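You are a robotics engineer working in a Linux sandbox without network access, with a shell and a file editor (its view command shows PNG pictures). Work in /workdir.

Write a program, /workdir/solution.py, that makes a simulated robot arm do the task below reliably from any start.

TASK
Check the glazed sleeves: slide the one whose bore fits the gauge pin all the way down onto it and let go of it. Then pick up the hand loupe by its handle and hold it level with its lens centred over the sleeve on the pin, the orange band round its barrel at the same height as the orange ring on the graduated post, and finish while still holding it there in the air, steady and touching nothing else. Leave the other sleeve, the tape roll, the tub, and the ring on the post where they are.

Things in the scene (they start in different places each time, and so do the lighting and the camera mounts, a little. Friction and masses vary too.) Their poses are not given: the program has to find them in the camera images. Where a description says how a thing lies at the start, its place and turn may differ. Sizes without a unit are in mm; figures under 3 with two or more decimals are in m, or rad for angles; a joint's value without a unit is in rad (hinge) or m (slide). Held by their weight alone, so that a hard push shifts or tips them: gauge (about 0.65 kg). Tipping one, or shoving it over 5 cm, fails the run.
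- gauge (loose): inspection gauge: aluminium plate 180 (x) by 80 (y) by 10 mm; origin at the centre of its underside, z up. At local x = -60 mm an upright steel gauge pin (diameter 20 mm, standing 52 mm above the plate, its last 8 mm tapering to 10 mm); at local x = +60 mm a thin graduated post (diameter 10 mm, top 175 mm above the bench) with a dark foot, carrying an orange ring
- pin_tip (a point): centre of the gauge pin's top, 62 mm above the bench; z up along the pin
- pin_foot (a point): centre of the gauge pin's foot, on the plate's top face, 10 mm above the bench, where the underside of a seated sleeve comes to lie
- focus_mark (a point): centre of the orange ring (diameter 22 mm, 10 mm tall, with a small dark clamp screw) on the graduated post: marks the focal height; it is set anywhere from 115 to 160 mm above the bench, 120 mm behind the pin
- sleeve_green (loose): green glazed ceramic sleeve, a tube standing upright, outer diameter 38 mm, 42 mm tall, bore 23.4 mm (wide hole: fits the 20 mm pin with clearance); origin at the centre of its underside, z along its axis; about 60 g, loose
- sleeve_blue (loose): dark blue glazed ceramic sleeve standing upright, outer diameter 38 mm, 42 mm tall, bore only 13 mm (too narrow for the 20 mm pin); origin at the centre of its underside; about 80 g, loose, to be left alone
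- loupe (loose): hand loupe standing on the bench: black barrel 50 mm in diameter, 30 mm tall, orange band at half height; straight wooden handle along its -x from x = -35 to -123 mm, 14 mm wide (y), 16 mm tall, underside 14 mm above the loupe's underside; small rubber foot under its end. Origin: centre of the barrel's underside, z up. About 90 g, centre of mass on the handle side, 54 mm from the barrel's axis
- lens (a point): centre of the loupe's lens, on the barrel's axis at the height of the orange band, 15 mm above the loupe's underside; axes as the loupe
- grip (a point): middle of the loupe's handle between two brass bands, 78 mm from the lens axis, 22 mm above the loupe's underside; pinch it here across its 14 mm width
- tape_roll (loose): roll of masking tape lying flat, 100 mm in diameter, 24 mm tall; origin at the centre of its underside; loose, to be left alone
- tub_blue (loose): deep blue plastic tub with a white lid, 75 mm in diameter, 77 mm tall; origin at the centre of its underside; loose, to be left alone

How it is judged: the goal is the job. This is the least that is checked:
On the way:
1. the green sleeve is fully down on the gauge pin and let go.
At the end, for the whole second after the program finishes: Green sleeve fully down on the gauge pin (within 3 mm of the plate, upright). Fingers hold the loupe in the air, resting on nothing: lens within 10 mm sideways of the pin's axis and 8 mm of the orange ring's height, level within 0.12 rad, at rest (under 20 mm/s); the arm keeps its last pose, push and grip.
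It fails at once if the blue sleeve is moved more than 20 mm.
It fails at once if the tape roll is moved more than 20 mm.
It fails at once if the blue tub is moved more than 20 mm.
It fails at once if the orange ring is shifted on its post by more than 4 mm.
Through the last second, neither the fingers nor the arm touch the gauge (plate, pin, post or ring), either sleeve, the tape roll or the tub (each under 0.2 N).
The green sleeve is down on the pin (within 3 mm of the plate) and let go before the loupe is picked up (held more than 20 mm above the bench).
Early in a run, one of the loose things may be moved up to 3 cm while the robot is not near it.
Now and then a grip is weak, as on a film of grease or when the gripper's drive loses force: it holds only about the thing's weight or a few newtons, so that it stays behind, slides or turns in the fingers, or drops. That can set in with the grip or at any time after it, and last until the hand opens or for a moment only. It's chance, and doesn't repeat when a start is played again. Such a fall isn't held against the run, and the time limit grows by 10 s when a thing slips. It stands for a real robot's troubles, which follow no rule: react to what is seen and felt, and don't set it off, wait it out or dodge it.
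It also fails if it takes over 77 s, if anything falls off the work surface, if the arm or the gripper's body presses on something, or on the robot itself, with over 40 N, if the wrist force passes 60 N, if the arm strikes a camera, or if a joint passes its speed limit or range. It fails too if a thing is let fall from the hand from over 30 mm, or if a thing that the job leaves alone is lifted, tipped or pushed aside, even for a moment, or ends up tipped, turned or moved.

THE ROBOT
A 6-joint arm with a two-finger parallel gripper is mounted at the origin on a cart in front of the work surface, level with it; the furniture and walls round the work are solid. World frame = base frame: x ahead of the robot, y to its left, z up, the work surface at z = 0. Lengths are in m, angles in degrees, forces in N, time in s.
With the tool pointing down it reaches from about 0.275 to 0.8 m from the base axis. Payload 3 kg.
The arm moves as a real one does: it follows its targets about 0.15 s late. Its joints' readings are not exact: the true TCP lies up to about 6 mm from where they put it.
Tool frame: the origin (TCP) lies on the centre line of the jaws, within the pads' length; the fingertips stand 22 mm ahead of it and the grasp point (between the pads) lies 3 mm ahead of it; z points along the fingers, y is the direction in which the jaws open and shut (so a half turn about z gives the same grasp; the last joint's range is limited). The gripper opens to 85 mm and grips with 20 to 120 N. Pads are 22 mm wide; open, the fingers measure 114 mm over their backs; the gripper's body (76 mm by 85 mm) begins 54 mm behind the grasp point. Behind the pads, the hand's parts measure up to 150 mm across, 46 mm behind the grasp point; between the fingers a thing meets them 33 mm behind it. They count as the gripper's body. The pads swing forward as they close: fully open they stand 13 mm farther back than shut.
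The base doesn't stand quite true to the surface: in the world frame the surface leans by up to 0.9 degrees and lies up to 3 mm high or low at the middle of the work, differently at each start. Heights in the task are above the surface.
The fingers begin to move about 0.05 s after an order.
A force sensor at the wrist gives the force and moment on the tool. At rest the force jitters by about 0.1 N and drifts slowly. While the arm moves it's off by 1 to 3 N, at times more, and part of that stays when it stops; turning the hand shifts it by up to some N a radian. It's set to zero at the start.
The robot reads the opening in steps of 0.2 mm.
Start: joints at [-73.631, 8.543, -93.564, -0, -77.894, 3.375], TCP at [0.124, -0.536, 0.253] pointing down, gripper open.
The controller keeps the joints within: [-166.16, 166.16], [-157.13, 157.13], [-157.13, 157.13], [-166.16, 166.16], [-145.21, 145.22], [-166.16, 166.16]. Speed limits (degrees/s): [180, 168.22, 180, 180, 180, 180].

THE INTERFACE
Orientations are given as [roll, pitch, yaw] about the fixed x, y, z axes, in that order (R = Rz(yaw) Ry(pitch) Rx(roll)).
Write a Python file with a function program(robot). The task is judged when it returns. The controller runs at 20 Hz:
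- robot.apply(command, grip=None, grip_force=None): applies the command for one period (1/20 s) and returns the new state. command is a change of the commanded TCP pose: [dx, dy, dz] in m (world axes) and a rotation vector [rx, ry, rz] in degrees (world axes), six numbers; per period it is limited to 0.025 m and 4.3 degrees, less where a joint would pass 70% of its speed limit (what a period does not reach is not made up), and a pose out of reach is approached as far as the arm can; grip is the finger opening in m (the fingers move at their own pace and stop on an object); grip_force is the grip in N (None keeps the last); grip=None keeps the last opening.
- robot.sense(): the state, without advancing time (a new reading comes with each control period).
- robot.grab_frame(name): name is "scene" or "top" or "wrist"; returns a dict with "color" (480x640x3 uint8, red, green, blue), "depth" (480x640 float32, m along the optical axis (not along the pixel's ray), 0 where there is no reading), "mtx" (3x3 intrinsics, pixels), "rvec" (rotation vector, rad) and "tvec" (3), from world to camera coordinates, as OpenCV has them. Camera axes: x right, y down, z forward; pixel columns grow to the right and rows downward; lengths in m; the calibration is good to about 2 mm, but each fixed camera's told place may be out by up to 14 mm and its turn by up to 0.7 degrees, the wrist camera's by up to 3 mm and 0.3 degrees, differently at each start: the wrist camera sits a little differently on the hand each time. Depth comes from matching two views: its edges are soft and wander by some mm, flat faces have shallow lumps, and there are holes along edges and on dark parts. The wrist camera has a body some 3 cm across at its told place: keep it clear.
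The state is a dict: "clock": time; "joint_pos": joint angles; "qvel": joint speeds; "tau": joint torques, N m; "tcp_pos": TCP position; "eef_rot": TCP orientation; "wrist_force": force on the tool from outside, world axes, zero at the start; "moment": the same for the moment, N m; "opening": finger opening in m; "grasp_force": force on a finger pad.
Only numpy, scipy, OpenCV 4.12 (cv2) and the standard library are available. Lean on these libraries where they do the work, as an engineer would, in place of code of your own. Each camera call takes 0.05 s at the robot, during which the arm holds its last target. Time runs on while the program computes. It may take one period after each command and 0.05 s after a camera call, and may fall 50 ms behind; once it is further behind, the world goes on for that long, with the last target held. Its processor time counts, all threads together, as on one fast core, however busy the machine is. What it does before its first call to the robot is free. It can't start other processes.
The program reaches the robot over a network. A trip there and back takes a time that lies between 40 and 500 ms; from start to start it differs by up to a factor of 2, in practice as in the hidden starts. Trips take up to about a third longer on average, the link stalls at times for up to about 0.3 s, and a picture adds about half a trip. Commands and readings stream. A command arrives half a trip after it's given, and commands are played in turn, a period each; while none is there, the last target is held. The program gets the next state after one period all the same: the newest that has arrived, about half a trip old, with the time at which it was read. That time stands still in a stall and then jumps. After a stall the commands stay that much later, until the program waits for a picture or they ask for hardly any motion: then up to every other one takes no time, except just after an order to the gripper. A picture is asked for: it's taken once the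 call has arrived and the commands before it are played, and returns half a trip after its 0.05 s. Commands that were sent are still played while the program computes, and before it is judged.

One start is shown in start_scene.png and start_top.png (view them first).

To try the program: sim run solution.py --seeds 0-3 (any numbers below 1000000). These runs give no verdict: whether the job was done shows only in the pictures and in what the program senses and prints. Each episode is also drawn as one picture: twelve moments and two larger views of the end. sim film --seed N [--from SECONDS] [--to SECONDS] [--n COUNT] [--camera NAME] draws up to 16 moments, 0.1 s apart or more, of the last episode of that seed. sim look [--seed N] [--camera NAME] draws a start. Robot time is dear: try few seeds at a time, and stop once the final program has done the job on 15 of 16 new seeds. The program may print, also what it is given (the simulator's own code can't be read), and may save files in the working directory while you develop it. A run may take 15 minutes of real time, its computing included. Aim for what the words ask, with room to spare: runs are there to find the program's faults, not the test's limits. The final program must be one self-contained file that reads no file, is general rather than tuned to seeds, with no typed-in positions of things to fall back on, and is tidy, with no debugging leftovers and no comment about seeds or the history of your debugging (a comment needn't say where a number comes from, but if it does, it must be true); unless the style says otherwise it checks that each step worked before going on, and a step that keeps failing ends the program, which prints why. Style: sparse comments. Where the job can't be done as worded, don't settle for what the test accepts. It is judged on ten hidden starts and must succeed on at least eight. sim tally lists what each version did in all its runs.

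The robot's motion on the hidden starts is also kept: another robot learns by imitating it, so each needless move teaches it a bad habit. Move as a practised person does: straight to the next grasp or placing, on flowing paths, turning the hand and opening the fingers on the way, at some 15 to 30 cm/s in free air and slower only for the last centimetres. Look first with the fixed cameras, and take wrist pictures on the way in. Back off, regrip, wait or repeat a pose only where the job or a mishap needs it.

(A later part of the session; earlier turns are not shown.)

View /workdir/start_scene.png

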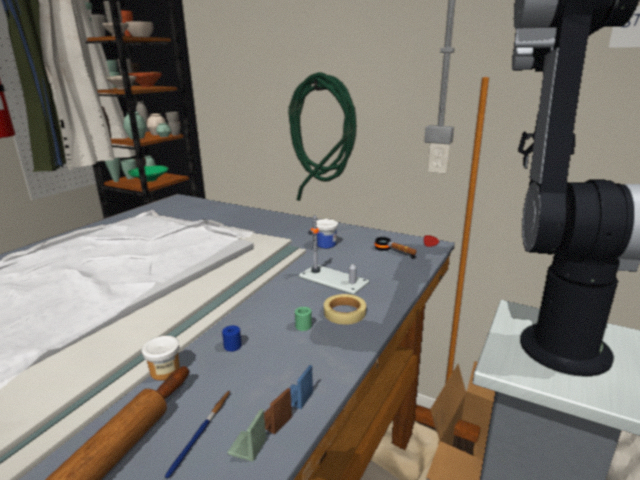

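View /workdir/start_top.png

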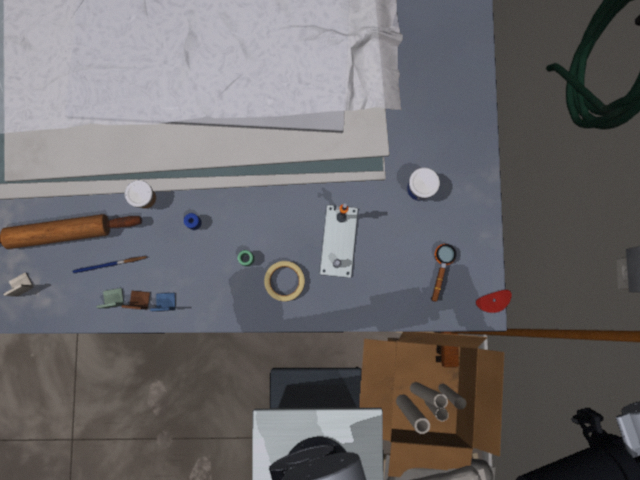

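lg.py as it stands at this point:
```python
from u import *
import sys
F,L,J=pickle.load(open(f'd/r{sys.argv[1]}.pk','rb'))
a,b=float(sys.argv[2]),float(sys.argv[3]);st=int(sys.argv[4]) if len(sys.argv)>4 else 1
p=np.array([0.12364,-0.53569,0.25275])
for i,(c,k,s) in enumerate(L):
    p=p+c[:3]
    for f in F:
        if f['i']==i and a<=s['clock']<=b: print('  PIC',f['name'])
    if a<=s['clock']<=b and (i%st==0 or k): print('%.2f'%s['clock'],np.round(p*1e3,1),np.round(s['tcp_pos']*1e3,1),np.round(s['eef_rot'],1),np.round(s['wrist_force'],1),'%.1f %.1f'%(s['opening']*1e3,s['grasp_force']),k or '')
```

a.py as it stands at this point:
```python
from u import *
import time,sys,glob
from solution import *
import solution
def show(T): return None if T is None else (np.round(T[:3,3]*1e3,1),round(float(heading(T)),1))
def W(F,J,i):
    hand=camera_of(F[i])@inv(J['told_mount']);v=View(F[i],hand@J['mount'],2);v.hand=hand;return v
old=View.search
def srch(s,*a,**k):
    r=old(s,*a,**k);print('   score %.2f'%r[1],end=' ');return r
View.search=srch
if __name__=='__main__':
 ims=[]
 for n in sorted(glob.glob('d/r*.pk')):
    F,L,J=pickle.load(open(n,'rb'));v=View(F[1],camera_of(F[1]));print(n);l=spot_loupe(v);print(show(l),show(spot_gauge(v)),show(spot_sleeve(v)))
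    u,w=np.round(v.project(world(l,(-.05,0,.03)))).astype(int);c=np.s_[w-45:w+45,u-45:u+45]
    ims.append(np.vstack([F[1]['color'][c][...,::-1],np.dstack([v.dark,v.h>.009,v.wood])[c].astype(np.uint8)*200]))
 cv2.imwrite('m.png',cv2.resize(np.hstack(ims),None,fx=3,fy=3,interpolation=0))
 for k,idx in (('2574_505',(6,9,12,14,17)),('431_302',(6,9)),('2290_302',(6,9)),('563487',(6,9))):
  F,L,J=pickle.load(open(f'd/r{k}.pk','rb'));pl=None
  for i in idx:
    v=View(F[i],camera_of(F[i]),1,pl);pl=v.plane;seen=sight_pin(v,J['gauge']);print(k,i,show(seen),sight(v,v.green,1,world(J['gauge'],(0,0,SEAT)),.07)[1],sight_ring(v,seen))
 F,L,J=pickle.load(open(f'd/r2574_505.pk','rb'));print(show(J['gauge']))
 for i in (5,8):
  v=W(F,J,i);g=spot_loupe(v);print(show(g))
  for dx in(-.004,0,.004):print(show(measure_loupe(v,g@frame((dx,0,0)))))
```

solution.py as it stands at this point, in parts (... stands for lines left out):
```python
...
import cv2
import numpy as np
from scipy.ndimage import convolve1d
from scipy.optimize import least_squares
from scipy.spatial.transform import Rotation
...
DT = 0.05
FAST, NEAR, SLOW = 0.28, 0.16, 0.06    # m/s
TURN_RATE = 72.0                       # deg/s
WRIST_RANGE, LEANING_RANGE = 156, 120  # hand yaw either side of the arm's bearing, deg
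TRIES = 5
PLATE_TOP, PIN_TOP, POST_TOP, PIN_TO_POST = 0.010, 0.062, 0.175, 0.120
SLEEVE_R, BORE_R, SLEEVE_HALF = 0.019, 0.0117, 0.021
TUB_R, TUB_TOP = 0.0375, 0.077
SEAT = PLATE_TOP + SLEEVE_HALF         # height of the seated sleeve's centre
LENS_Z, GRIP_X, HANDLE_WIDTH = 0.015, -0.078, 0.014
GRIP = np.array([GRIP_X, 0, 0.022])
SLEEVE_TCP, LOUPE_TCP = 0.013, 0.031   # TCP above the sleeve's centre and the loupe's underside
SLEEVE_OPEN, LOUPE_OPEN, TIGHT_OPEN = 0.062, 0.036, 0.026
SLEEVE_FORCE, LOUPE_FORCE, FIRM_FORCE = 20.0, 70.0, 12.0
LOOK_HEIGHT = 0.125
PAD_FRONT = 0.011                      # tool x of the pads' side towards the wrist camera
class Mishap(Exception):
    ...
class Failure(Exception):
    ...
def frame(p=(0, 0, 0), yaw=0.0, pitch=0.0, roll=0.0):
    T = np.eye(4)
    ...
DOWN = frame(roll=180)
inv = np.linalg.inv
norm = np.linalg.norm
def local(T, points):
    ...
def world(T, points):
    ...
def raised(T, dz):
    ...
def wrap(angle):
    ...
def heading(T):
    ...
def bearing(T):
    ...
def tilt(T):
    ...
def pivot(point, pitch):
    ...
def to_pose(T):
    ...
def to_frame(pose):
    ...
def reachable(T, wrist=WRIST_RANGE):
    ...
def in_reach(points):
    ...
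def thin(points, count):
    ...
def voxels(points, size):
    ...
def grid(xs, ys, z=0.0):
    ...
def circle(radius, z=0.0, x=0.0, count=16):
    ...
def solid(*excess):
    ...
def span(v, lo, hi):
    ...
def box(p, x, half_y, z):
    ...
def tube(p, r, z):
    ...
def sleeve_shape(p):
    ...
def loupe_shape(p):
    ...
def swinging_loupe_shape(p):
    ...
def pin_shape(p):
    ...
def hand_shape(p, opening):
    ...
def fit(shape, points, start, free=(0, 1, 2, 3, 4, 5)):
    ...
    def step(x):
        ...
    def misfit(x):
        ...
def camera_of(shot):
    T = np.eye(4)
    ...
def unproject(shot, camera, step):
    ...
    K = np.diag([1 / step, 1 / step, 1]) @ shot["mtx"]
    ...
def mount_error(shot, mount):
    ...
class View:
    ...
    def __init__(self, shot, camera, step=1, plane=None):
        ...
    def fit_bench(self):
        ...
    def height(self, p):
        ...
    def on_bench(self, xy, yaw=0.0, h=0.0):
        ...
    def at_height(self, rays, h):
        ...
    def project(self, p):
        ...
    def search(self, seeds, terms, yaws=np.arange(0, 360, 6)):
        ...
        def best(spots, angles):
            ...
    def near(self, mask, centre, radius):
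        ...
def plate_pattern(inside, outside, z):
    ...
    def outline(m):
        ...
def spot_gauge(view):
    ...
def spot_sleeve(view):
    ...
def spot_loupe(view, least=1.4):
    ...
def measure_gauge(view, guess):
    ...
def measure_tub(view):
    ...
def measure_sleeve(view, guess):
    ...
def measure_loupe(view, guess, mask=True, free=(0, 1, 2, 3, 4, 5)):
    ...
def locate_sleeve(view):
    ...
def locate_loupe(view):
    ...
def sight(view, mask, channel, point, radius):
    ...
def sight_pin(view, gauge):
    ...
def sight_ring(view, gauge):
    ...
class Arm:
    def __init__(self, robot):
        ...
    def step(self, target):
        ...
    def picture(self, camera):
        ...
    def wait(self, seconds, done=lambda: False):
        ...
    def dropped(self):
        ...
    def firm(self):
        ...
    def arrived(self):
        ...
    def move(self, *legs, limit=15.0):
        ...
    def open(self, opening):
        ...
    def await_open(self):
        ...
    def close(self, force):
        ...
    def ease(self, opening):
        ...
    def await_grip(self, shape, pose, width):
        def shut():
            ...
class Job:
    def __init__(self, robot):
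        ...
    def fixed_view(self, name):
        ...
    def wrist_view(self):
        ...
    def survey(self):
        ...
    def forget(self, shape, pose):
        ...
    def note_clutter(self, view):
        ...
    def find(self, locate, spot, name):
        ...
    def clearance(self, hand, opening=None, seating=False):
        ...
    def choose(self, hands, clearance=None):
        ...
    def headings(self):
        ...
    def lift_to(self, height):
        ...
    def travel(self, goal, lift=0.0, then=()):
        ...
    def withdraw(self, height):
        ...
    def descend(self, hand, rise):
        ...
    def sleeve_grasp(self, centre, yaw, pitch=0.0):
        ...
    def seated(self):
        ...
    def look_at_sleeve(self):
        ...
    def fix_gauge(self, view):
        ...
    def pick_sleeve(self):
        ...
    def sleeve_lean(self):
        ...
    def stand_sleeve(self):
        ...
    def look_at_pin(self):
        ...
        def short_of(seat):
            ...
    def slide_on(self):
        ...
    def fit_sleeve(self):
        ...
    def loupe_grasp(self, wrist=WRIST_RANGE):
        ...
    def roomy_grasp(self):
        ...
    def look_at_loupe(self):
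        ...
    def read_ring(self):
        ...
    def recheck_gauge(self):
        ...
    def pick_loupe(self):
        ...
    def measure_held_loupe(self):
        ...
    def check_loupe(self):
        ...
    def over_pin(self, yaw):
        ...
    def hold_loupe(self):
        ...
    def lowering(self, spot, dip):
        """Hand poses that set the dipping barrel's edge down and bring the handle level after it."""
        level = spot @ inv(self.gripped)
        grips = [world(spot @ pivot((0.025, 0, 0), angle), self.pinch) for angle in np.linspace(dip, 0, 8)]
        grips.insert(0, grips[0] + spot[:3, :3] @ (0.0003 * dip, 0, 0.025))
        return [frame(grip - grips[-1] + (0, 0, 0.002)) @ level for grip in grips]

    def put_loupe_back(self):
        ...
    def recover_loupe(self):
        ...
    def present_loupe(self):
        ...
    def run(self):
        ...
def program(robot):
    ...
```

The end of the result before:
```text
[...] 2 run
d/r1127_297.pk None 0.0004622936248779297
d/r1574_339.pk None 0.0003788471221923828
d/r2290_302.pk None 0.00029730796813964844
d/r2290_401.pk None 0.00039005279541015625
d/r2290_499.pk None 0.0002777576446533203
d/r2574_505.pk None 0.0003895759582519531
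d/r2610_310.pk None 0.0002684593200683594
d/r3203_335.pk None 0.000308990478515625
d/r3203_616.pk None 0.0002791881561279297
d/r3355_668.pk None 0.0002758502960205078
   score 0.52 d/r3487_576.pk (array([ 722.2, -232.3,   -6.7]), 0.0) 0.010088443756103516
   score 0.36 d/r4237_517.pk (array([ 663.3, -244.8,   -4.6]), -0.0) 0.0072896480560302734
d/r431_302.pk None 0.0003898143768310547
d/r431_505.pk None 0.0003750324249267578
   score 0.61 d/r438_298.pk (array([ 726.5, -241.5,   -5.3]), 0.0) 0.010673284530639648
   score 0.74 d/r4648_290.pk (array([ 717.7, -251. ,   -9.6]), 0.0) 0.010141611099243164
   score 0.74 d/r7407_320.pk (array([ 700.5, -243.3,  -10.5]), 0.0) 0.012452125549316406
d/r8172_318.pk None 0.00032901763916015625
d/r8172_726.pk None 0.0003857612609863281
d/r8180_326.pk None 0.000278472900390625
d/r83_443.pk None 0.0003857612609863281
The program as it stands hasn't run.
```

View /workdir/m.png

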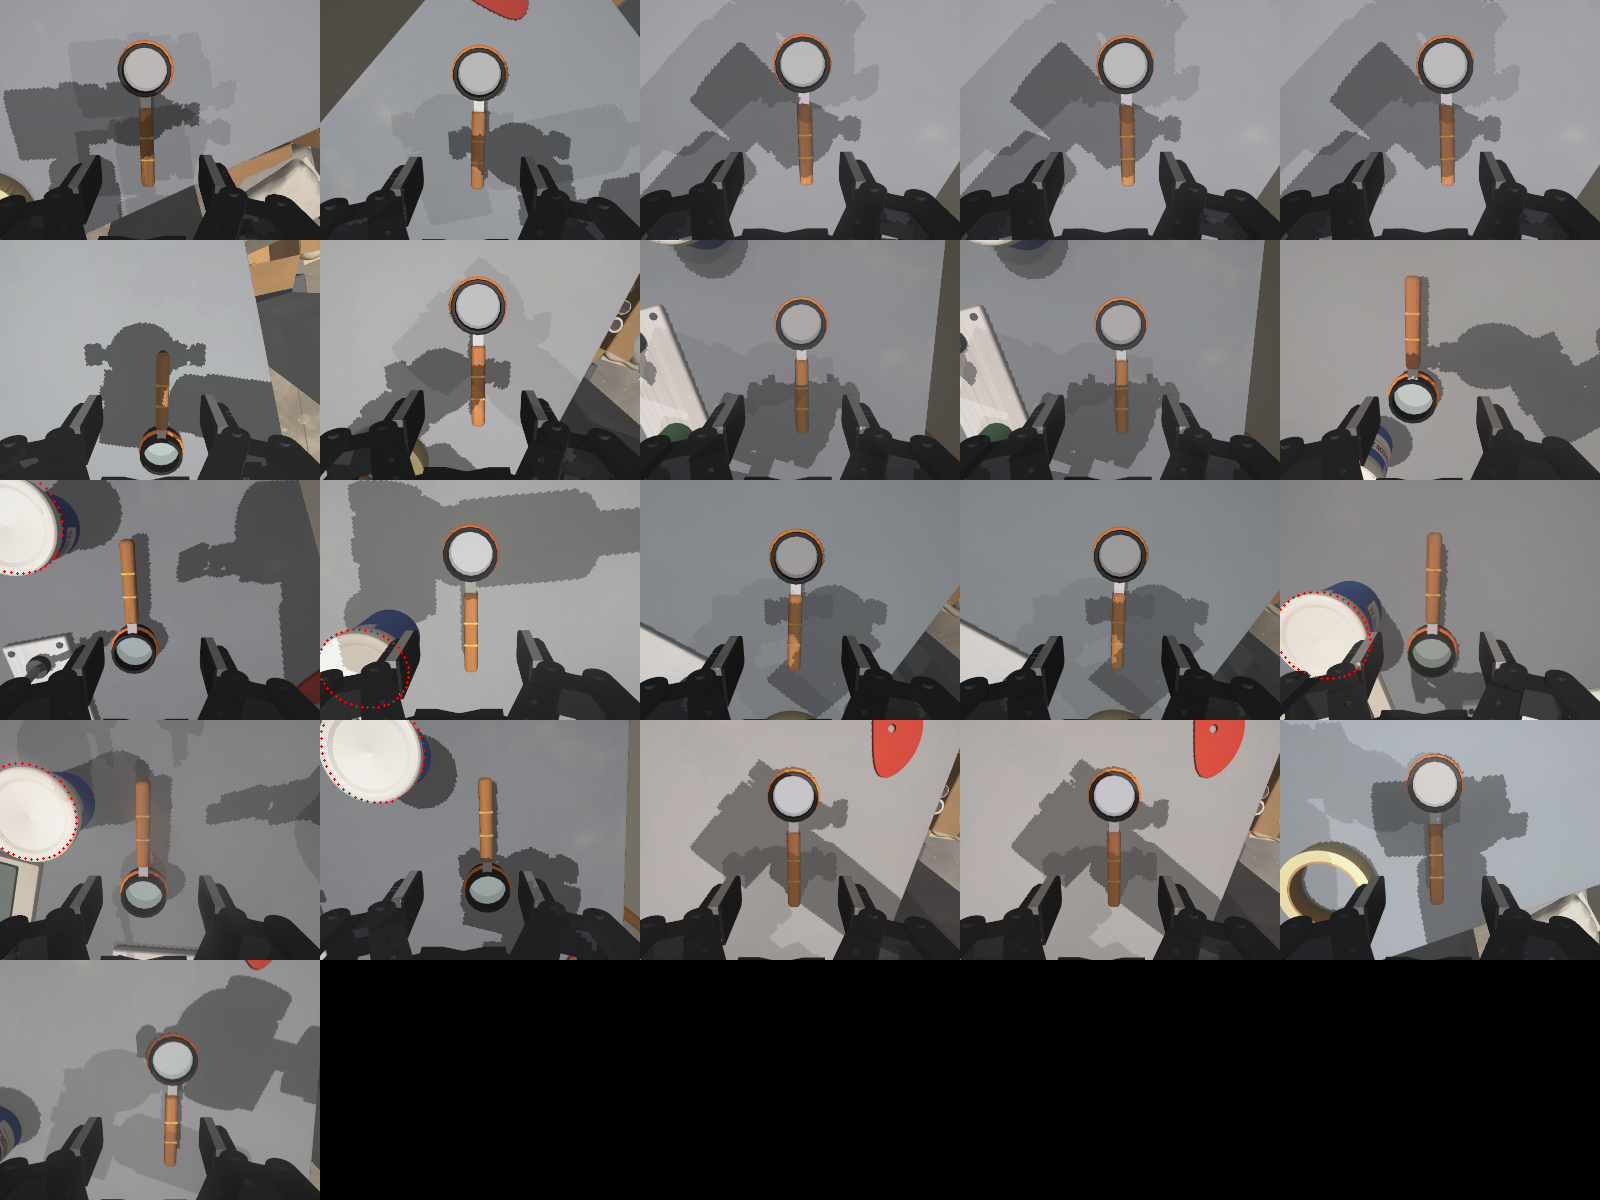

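```bash
cd /workdir; sim tally | tail -2; python3 lg.py 4237_517 14.5 29 3 | cut -c1-130 | awk '$0~/PIC/ || $(NF)>0 || $0~/grip/' | grep -v ' 62.0 0.0\| 26.[0-9] 0.0 $' ; python3 - <<'E'
from a import *
View.search=old
F,L,J=pickle.load(open('d/r4237_517.pk','rb'))
for i,f in enumerate(F):
  if f['name']=='wrist' and i>4:
    v=W(F,J,i);p=local(v.hand,v.points)
    if f['s']['opening']<.02:
      h=inv(v.hand)@measure_loupe(v,v.hand@J['gripped'],(p[...,0]>.022)|(abs(p[...,1])<.0045),(0,1,2,4));print(i,f['s']['clock'],round(tilt(DOWN@h),1),world(h,J['pinch'])-world(J['gripped'],J['pinch']),f['s']['grasp_force'])
    else: print(i,show(locate_loupe(v)),show(measure_tub(v)))
E
```

```text
version 13, t5.py: 2 runs, on seeds 301,308; peak wrist force 20 N, highest fall 0 mm, largest shift of a thing to be left alone 0 mm
The program as it stands hasn't run.
15.38 [ 569.  -248.6   32.3] [ 569.  -248.8   38.9] [-180.     0.  -110.7] [-0.  -0.4 -0.1] 26.0 0.0 {'grip': 0.0, 'grip_force': 7
  PIC scene
15.78 [ 569.  -248.6   32.4] [ 569.3 -248.9   33.3] [-179.9    0.  -110.7] [ 0.4 -0.4 14.2] 12.1 71.3 
15.93 [ 569.  -248.6   38.1] [ 569.2 -248.9   33.2] [-179.9    0.  -110.7] [-0.5 -0.1  3.5] 12.1 70.4 
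16.07 [ 569.  -248.6   55.6] [ 569.2 -248.8   33.1] [-179.9    0.  -110.7] [-0.2 -0.1 -0.5] 13.7 7.3 
16.21 [ 569.  -248.6   69.7] [ 569.1 -248.8   33.2] [-180.     0.  -110.7] [ 0.4 -0.4 -1.4] 13.9 6.5 
16.38 [ 569.  -248.6   72.3] [ 565.1 -247.3   45.2] [ 179.4    0.  -110.7] [ 0.3 -0.5 -1.7] 11.8 73.0 
  PIC wrist
16.88 [ 569.  -248.6   72.3] [ 568.6 -248.6   72.3] [ 180.     0.  -110.7] [-0.2 -0.3 -1.4] 11.8 73.0 
16.98 [ 569.  -248.6   72.1] [ 568.8 -248.7   72.4] [-180.     0.  -110.7] [-0.2 -0.4 -1.3] 11.8 73.0 {'grip': 0.0137}
17.01 [ 569.  -248.6   71.5] [ 568.8 -248.7   72.5] [-180.     0.  -110.7] [-0.1 -0.4 -1.2] 11.8 73.0 
17.18 [ 569.  -248.6   64.1] [ 568.9 -248.7   72.6] [-180.     0.  -110.7] [-0.2 -0.3 -1.1] 11.8 73.0 
17.32 [ 568.9 -248.6   52.6] [ 569.  -248.7   72.6] [-180.     0.  -110.7] [-0.2 -0.4 -1.3] 13.7 8.6 
17.48 [ 569.  -248.6   43.3] [ 570.3 -249.2   71.9] [-179.7    0.  -110.7] [-0.5 -0.7 -0.6] 13.7 8.6 
17.63 [ 569.  -248.6   36.5] [ 573.  -250.3   61.8] [-179.4    0.  -110.7] [ 0.2  0.1 -1.2] 13.7 8.6 
17.77 [ 569.  -248.6   34.3] [ 571.  -249.5   49.3] [-179.7    0.  -110.7] [-0.  -0.4 -0.9] 13.7 8.6 
17.93 [ 569.  -248.6   34.3] [ 569.5 -249.    39.4] [-179.9    0.  -110.7] [-0.6 -0.4 -1. ] 13.7 8.6 
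18.07 [ 569.  -248.6   34.3] [ 569.4 -248.9   36.4] [-179.9    0.  -110.7] [-2.   1.4 19.5] 13.7 10.9 
18.12 [ 569.  -248.6   34.3] [ 569.4 -248.9   36.4] [-179.9    0.  -110.7] [-1.9  1.5 19.1] 13.7 10.8 {'grip': 0.026}
18.23 [ 569.  -248.6   34.3] [ 569.4 -248.9   36.4] [-179.9    0.  -110.7] [-2.   1.6 19.1] 13.7 10.8 
19.27 [ 569.  -248.6  105.4] [ 568.4 -248.5   89.7] [ 180.     0.  -110.7] [0.4 0.2 0.2] 26.0 0.0 {'grip': 0.062}
  PIC wrist
21.48 [ 569.2 -248.5   32.3] [ 569.1 -248.8   39. ] [ 180.     0.  -110.7] [-0.4 -0.6 -0.4] 26.0 0.0 {'grip': 0.0, 'grip_force': 7
21.79 [ 569.2 -248.5   32.3] [ 569.4 -248.7   33.2] [-180.     0.  -110.7] [-2.4  1.6 13.9] 13.0 35.9 
21.93 [ 569.2 -248.5   34.9] [ 569.5 -248.8   33.3] [-180.     0.  -110.7] [-0.1  0.5 14.7] 12.1 71.1 
22.08 [ 569.2 -248.5   49. ] [ 569.4 -248.8   33.1] [-180.     0.  -110.7] [-0.3 -0.2 -1. ] 13.6 16.2 
22.23 [ 569.2 -248.5   66.5] [ 569.4 -248.8   33.1] [-180.     0.  -110.7] [-0.3 -0.2 -0.3] 13.9 2.1 
22.38 [ 569.2 -248.5   72.1] [ 566.6 -247.7   38. ] [ 179.5    0.  -110.7] [-0.3 -0.1 -1. ] 13.9 2.1 
  PIC wrist
23.09 [ 569.2 -248.5   72.3] [ 569.  -248.6   72.5] [ 180.     0.  -110.7] [-0.4 -0.5 -0.1] 0.0 0.0 {'grip': 0.026}
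24.18 [ 569.2 -248.5  120.3] [ 569.5 -248.8  105.5] [-180.     0.  -110.7] [-0.3 -0.3  0.4] 26.0 0.0 {'grip': 0.062}
  PIC wrist
  PIC wrist
27.11 [ 564.7 -247.1   32.3] [ 564.6 -247.3   39. ] [ 180.     0.  -110.9] [ 0.3  0.  -0.2] 26.0 0.0 {'grip': 0.0, 'grip_force': 7
27.52 [ 564.7 -247.1   32.4] [ 565.  -247.3   33.3] [-179.9    0.  -110.9] [ 0.5  0.5 14.7] 12.1 71.2 
27.67 [ 564.7 -247.1   38.1] [ 565.  -247.3   33.3] [-179.9    0.  -110.9] [ 0.3  0.5 15. ] 12.1 71.2 
27.81 [ 564.7 -247.1   55.6] [ 565.  -247.3   33.3] [-179.9    0.  -110.9] [ 0.4  0.4 14.8] 12.1 71.2 
27.96 [ 564.7 -247.1   69.7] [ 565.  -247.3   33.3] [-179.9    0.  -110.9] [ 0.7 -0.3 10.9] 12.1 70.8 
28.11 [ 564.7 -247.1   72.3] [ 561.4 -245.9   41.3] [ 179.4    0.  -110.9] [ 0.   0.2 -1.7] 12.1 69.1 
  PIC wrist
28.67 [ 564.9 -242.7   73.3] [ 564.4 -247.1   72.2] [ 180.     0.  -110.9] [-0.2 -0.2 -1.2] 12.1 69.1 
28.80 [ 565.9 -218.6   78.6] [ 564.6 -247.1   72.4] [ 180.     0.  -110.9] [-0.3 -0.5 -1.1] 12.1 69.1 
28.94 [ 567.6 -179.1   87.4] [ 565.7 -245.3   73.7] [-179.9    0.  -111. ] [-0.6 -0.8 -1.5] 12.1 69.1 
5 (array([ 550. , -299. ,   -4.8]), -110.7) (array([ 663.3, -244.8,   -4.6]), -0.0)
7 16.725 0.1 [-0.0001 -0.0004  0.0042] 72.9814088344574
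8 (array([ 550.2, -299. ,   -4.8]), -110.7) (array([ 665.1, -244.7,   -4.7]), -0.0)
9 22.7917 0.5 [0.     0.0036 0.036 ] 0.0
10 (array([ 545.3, -297.5,   -4.8]), -110.9) None
11 (array([ 545.5, -297.5,   -4.8]), -110.9) (array([ 664.4, -243.5,   -4.6]), 0.0)
12 28.45 0.0 [-0.0002 -0.0004  0.0009] 69.09877181053162
13 30.7167 0.1 [-0.0002 -0.0001  0.0009] 69.09766674041748
15 32.075 0.0 [-0.0003 -0.0004  0.0008] 69.09755229949951
```

```bash
cd /workdir; python3 - <<'E'
exec(open('ed.py').read())
rep('''        return [frame(grip - grips[-1] + (0, 0, 0.002)) @ level for grip in grips]
''','''        slid = max(0.0, (world(self.arm.held, self.pinch) - world(self.gripped, self.pinch))[2])
        return [frame(grip - grips[-1] + (0, 0, 0.001 + slid)) @ level for grip in grips]
''')
save()
E
awk 'length>120{print FNR}' solution.py; md5sum solution.py; sim run solution.py --seeds 400-407 | tee o1.txt | grep -v 'drawn'; sim tally | tail -1
```

```text
38b88f73b46afc30aec38b9c1aca33ae  solution.py
seed 400: ran (20.32 s, 0.33 s of it while the program computed)
  peaks (forces smoothed over 0.04 s; joint_speed as a share of its limit): {'wrist_N': 11.43, 'joint_speed': 0.29}
  printed:
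    Done: sleeve seated, lens held 130 mm above the bench
seed 401: ran (21.15 s, 0.34 s of it while the program computed)
  peaks (forces smoothed over 0.04 s; joint_speed as a share of its limit): {'wrist_N': 12.47, 'joint_speed': 0.32}
  printed:
    Done: sleeve seated, lens held 143 mm above the bench
seed 402: ran (21.12 s, 0.41 s of it while the program computed)
  peaks (forces smoothed over 0.04 s; joint_speed as a share of its limit): {'wrist_N': 11.58, 'joint_speed': 0.25}
  printed:
    Done: sleeve seated, lens held 153 mm above the bench
seed 403: ran (19.69 s, 0.34 s of it while the program computed)
  peaks (forces smoothed over 0.04 s; joint_speed as a share of its limit): {'wrist_N': 13.26, 'joint_speed': 0.27}
  printed:
    Done: sleeve seated, lens held 141 mm above the bench
seed 404: ran (20.51 s, 0.4 s of it while the program computed)
  peaks (forces smoothed over 0.04 s; joint_speed as a share of its limit): {'wrist_N': 13.88, 'joint_speed': 0.54}
  printed:
    Done: sleeve seated, lens held 133 mm above the bench
seed 405: ran (23.32 s, 0.27 s of it while the program computed)
  peaks (forces smoothed over 0.04 s; joint_speed as a share of its limit): {'wrist_N': 13.99, 'joint_speed': 0.26}
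  printed:
    Sleeve: it slipped out of the fingers
    Done: sleeve seated, lens held 143 mm above the bench
seed 406: ran (20.1 s, 0.31 s of it while the program computed)
  peaks (forces smoothed over 0.04 s; joint_speed as a share of its limit): {'wrist_N': 12.67, 'joint_speed': 0.54}
  printed:
    Done: sleeve seated, lens held 159 mm above the bench
seed 407: ran (20.78 s, 0.25 s of it while the program computed)
  peaks (forces smoothed over 0.04 s; joint_speed as a share of its limit): {'wrist_N': 12.77, 'joint_speed': 0.26}
  printed:
    Done: sleeve seated, lens held 117 mm above the bench
8 run
version 14, solution.py as it stands: 8 runs, on seeds 400-407; peak wrist force 14 N, highest fall 0 mm, largest shift of a thing to be left alone 0 mm
```

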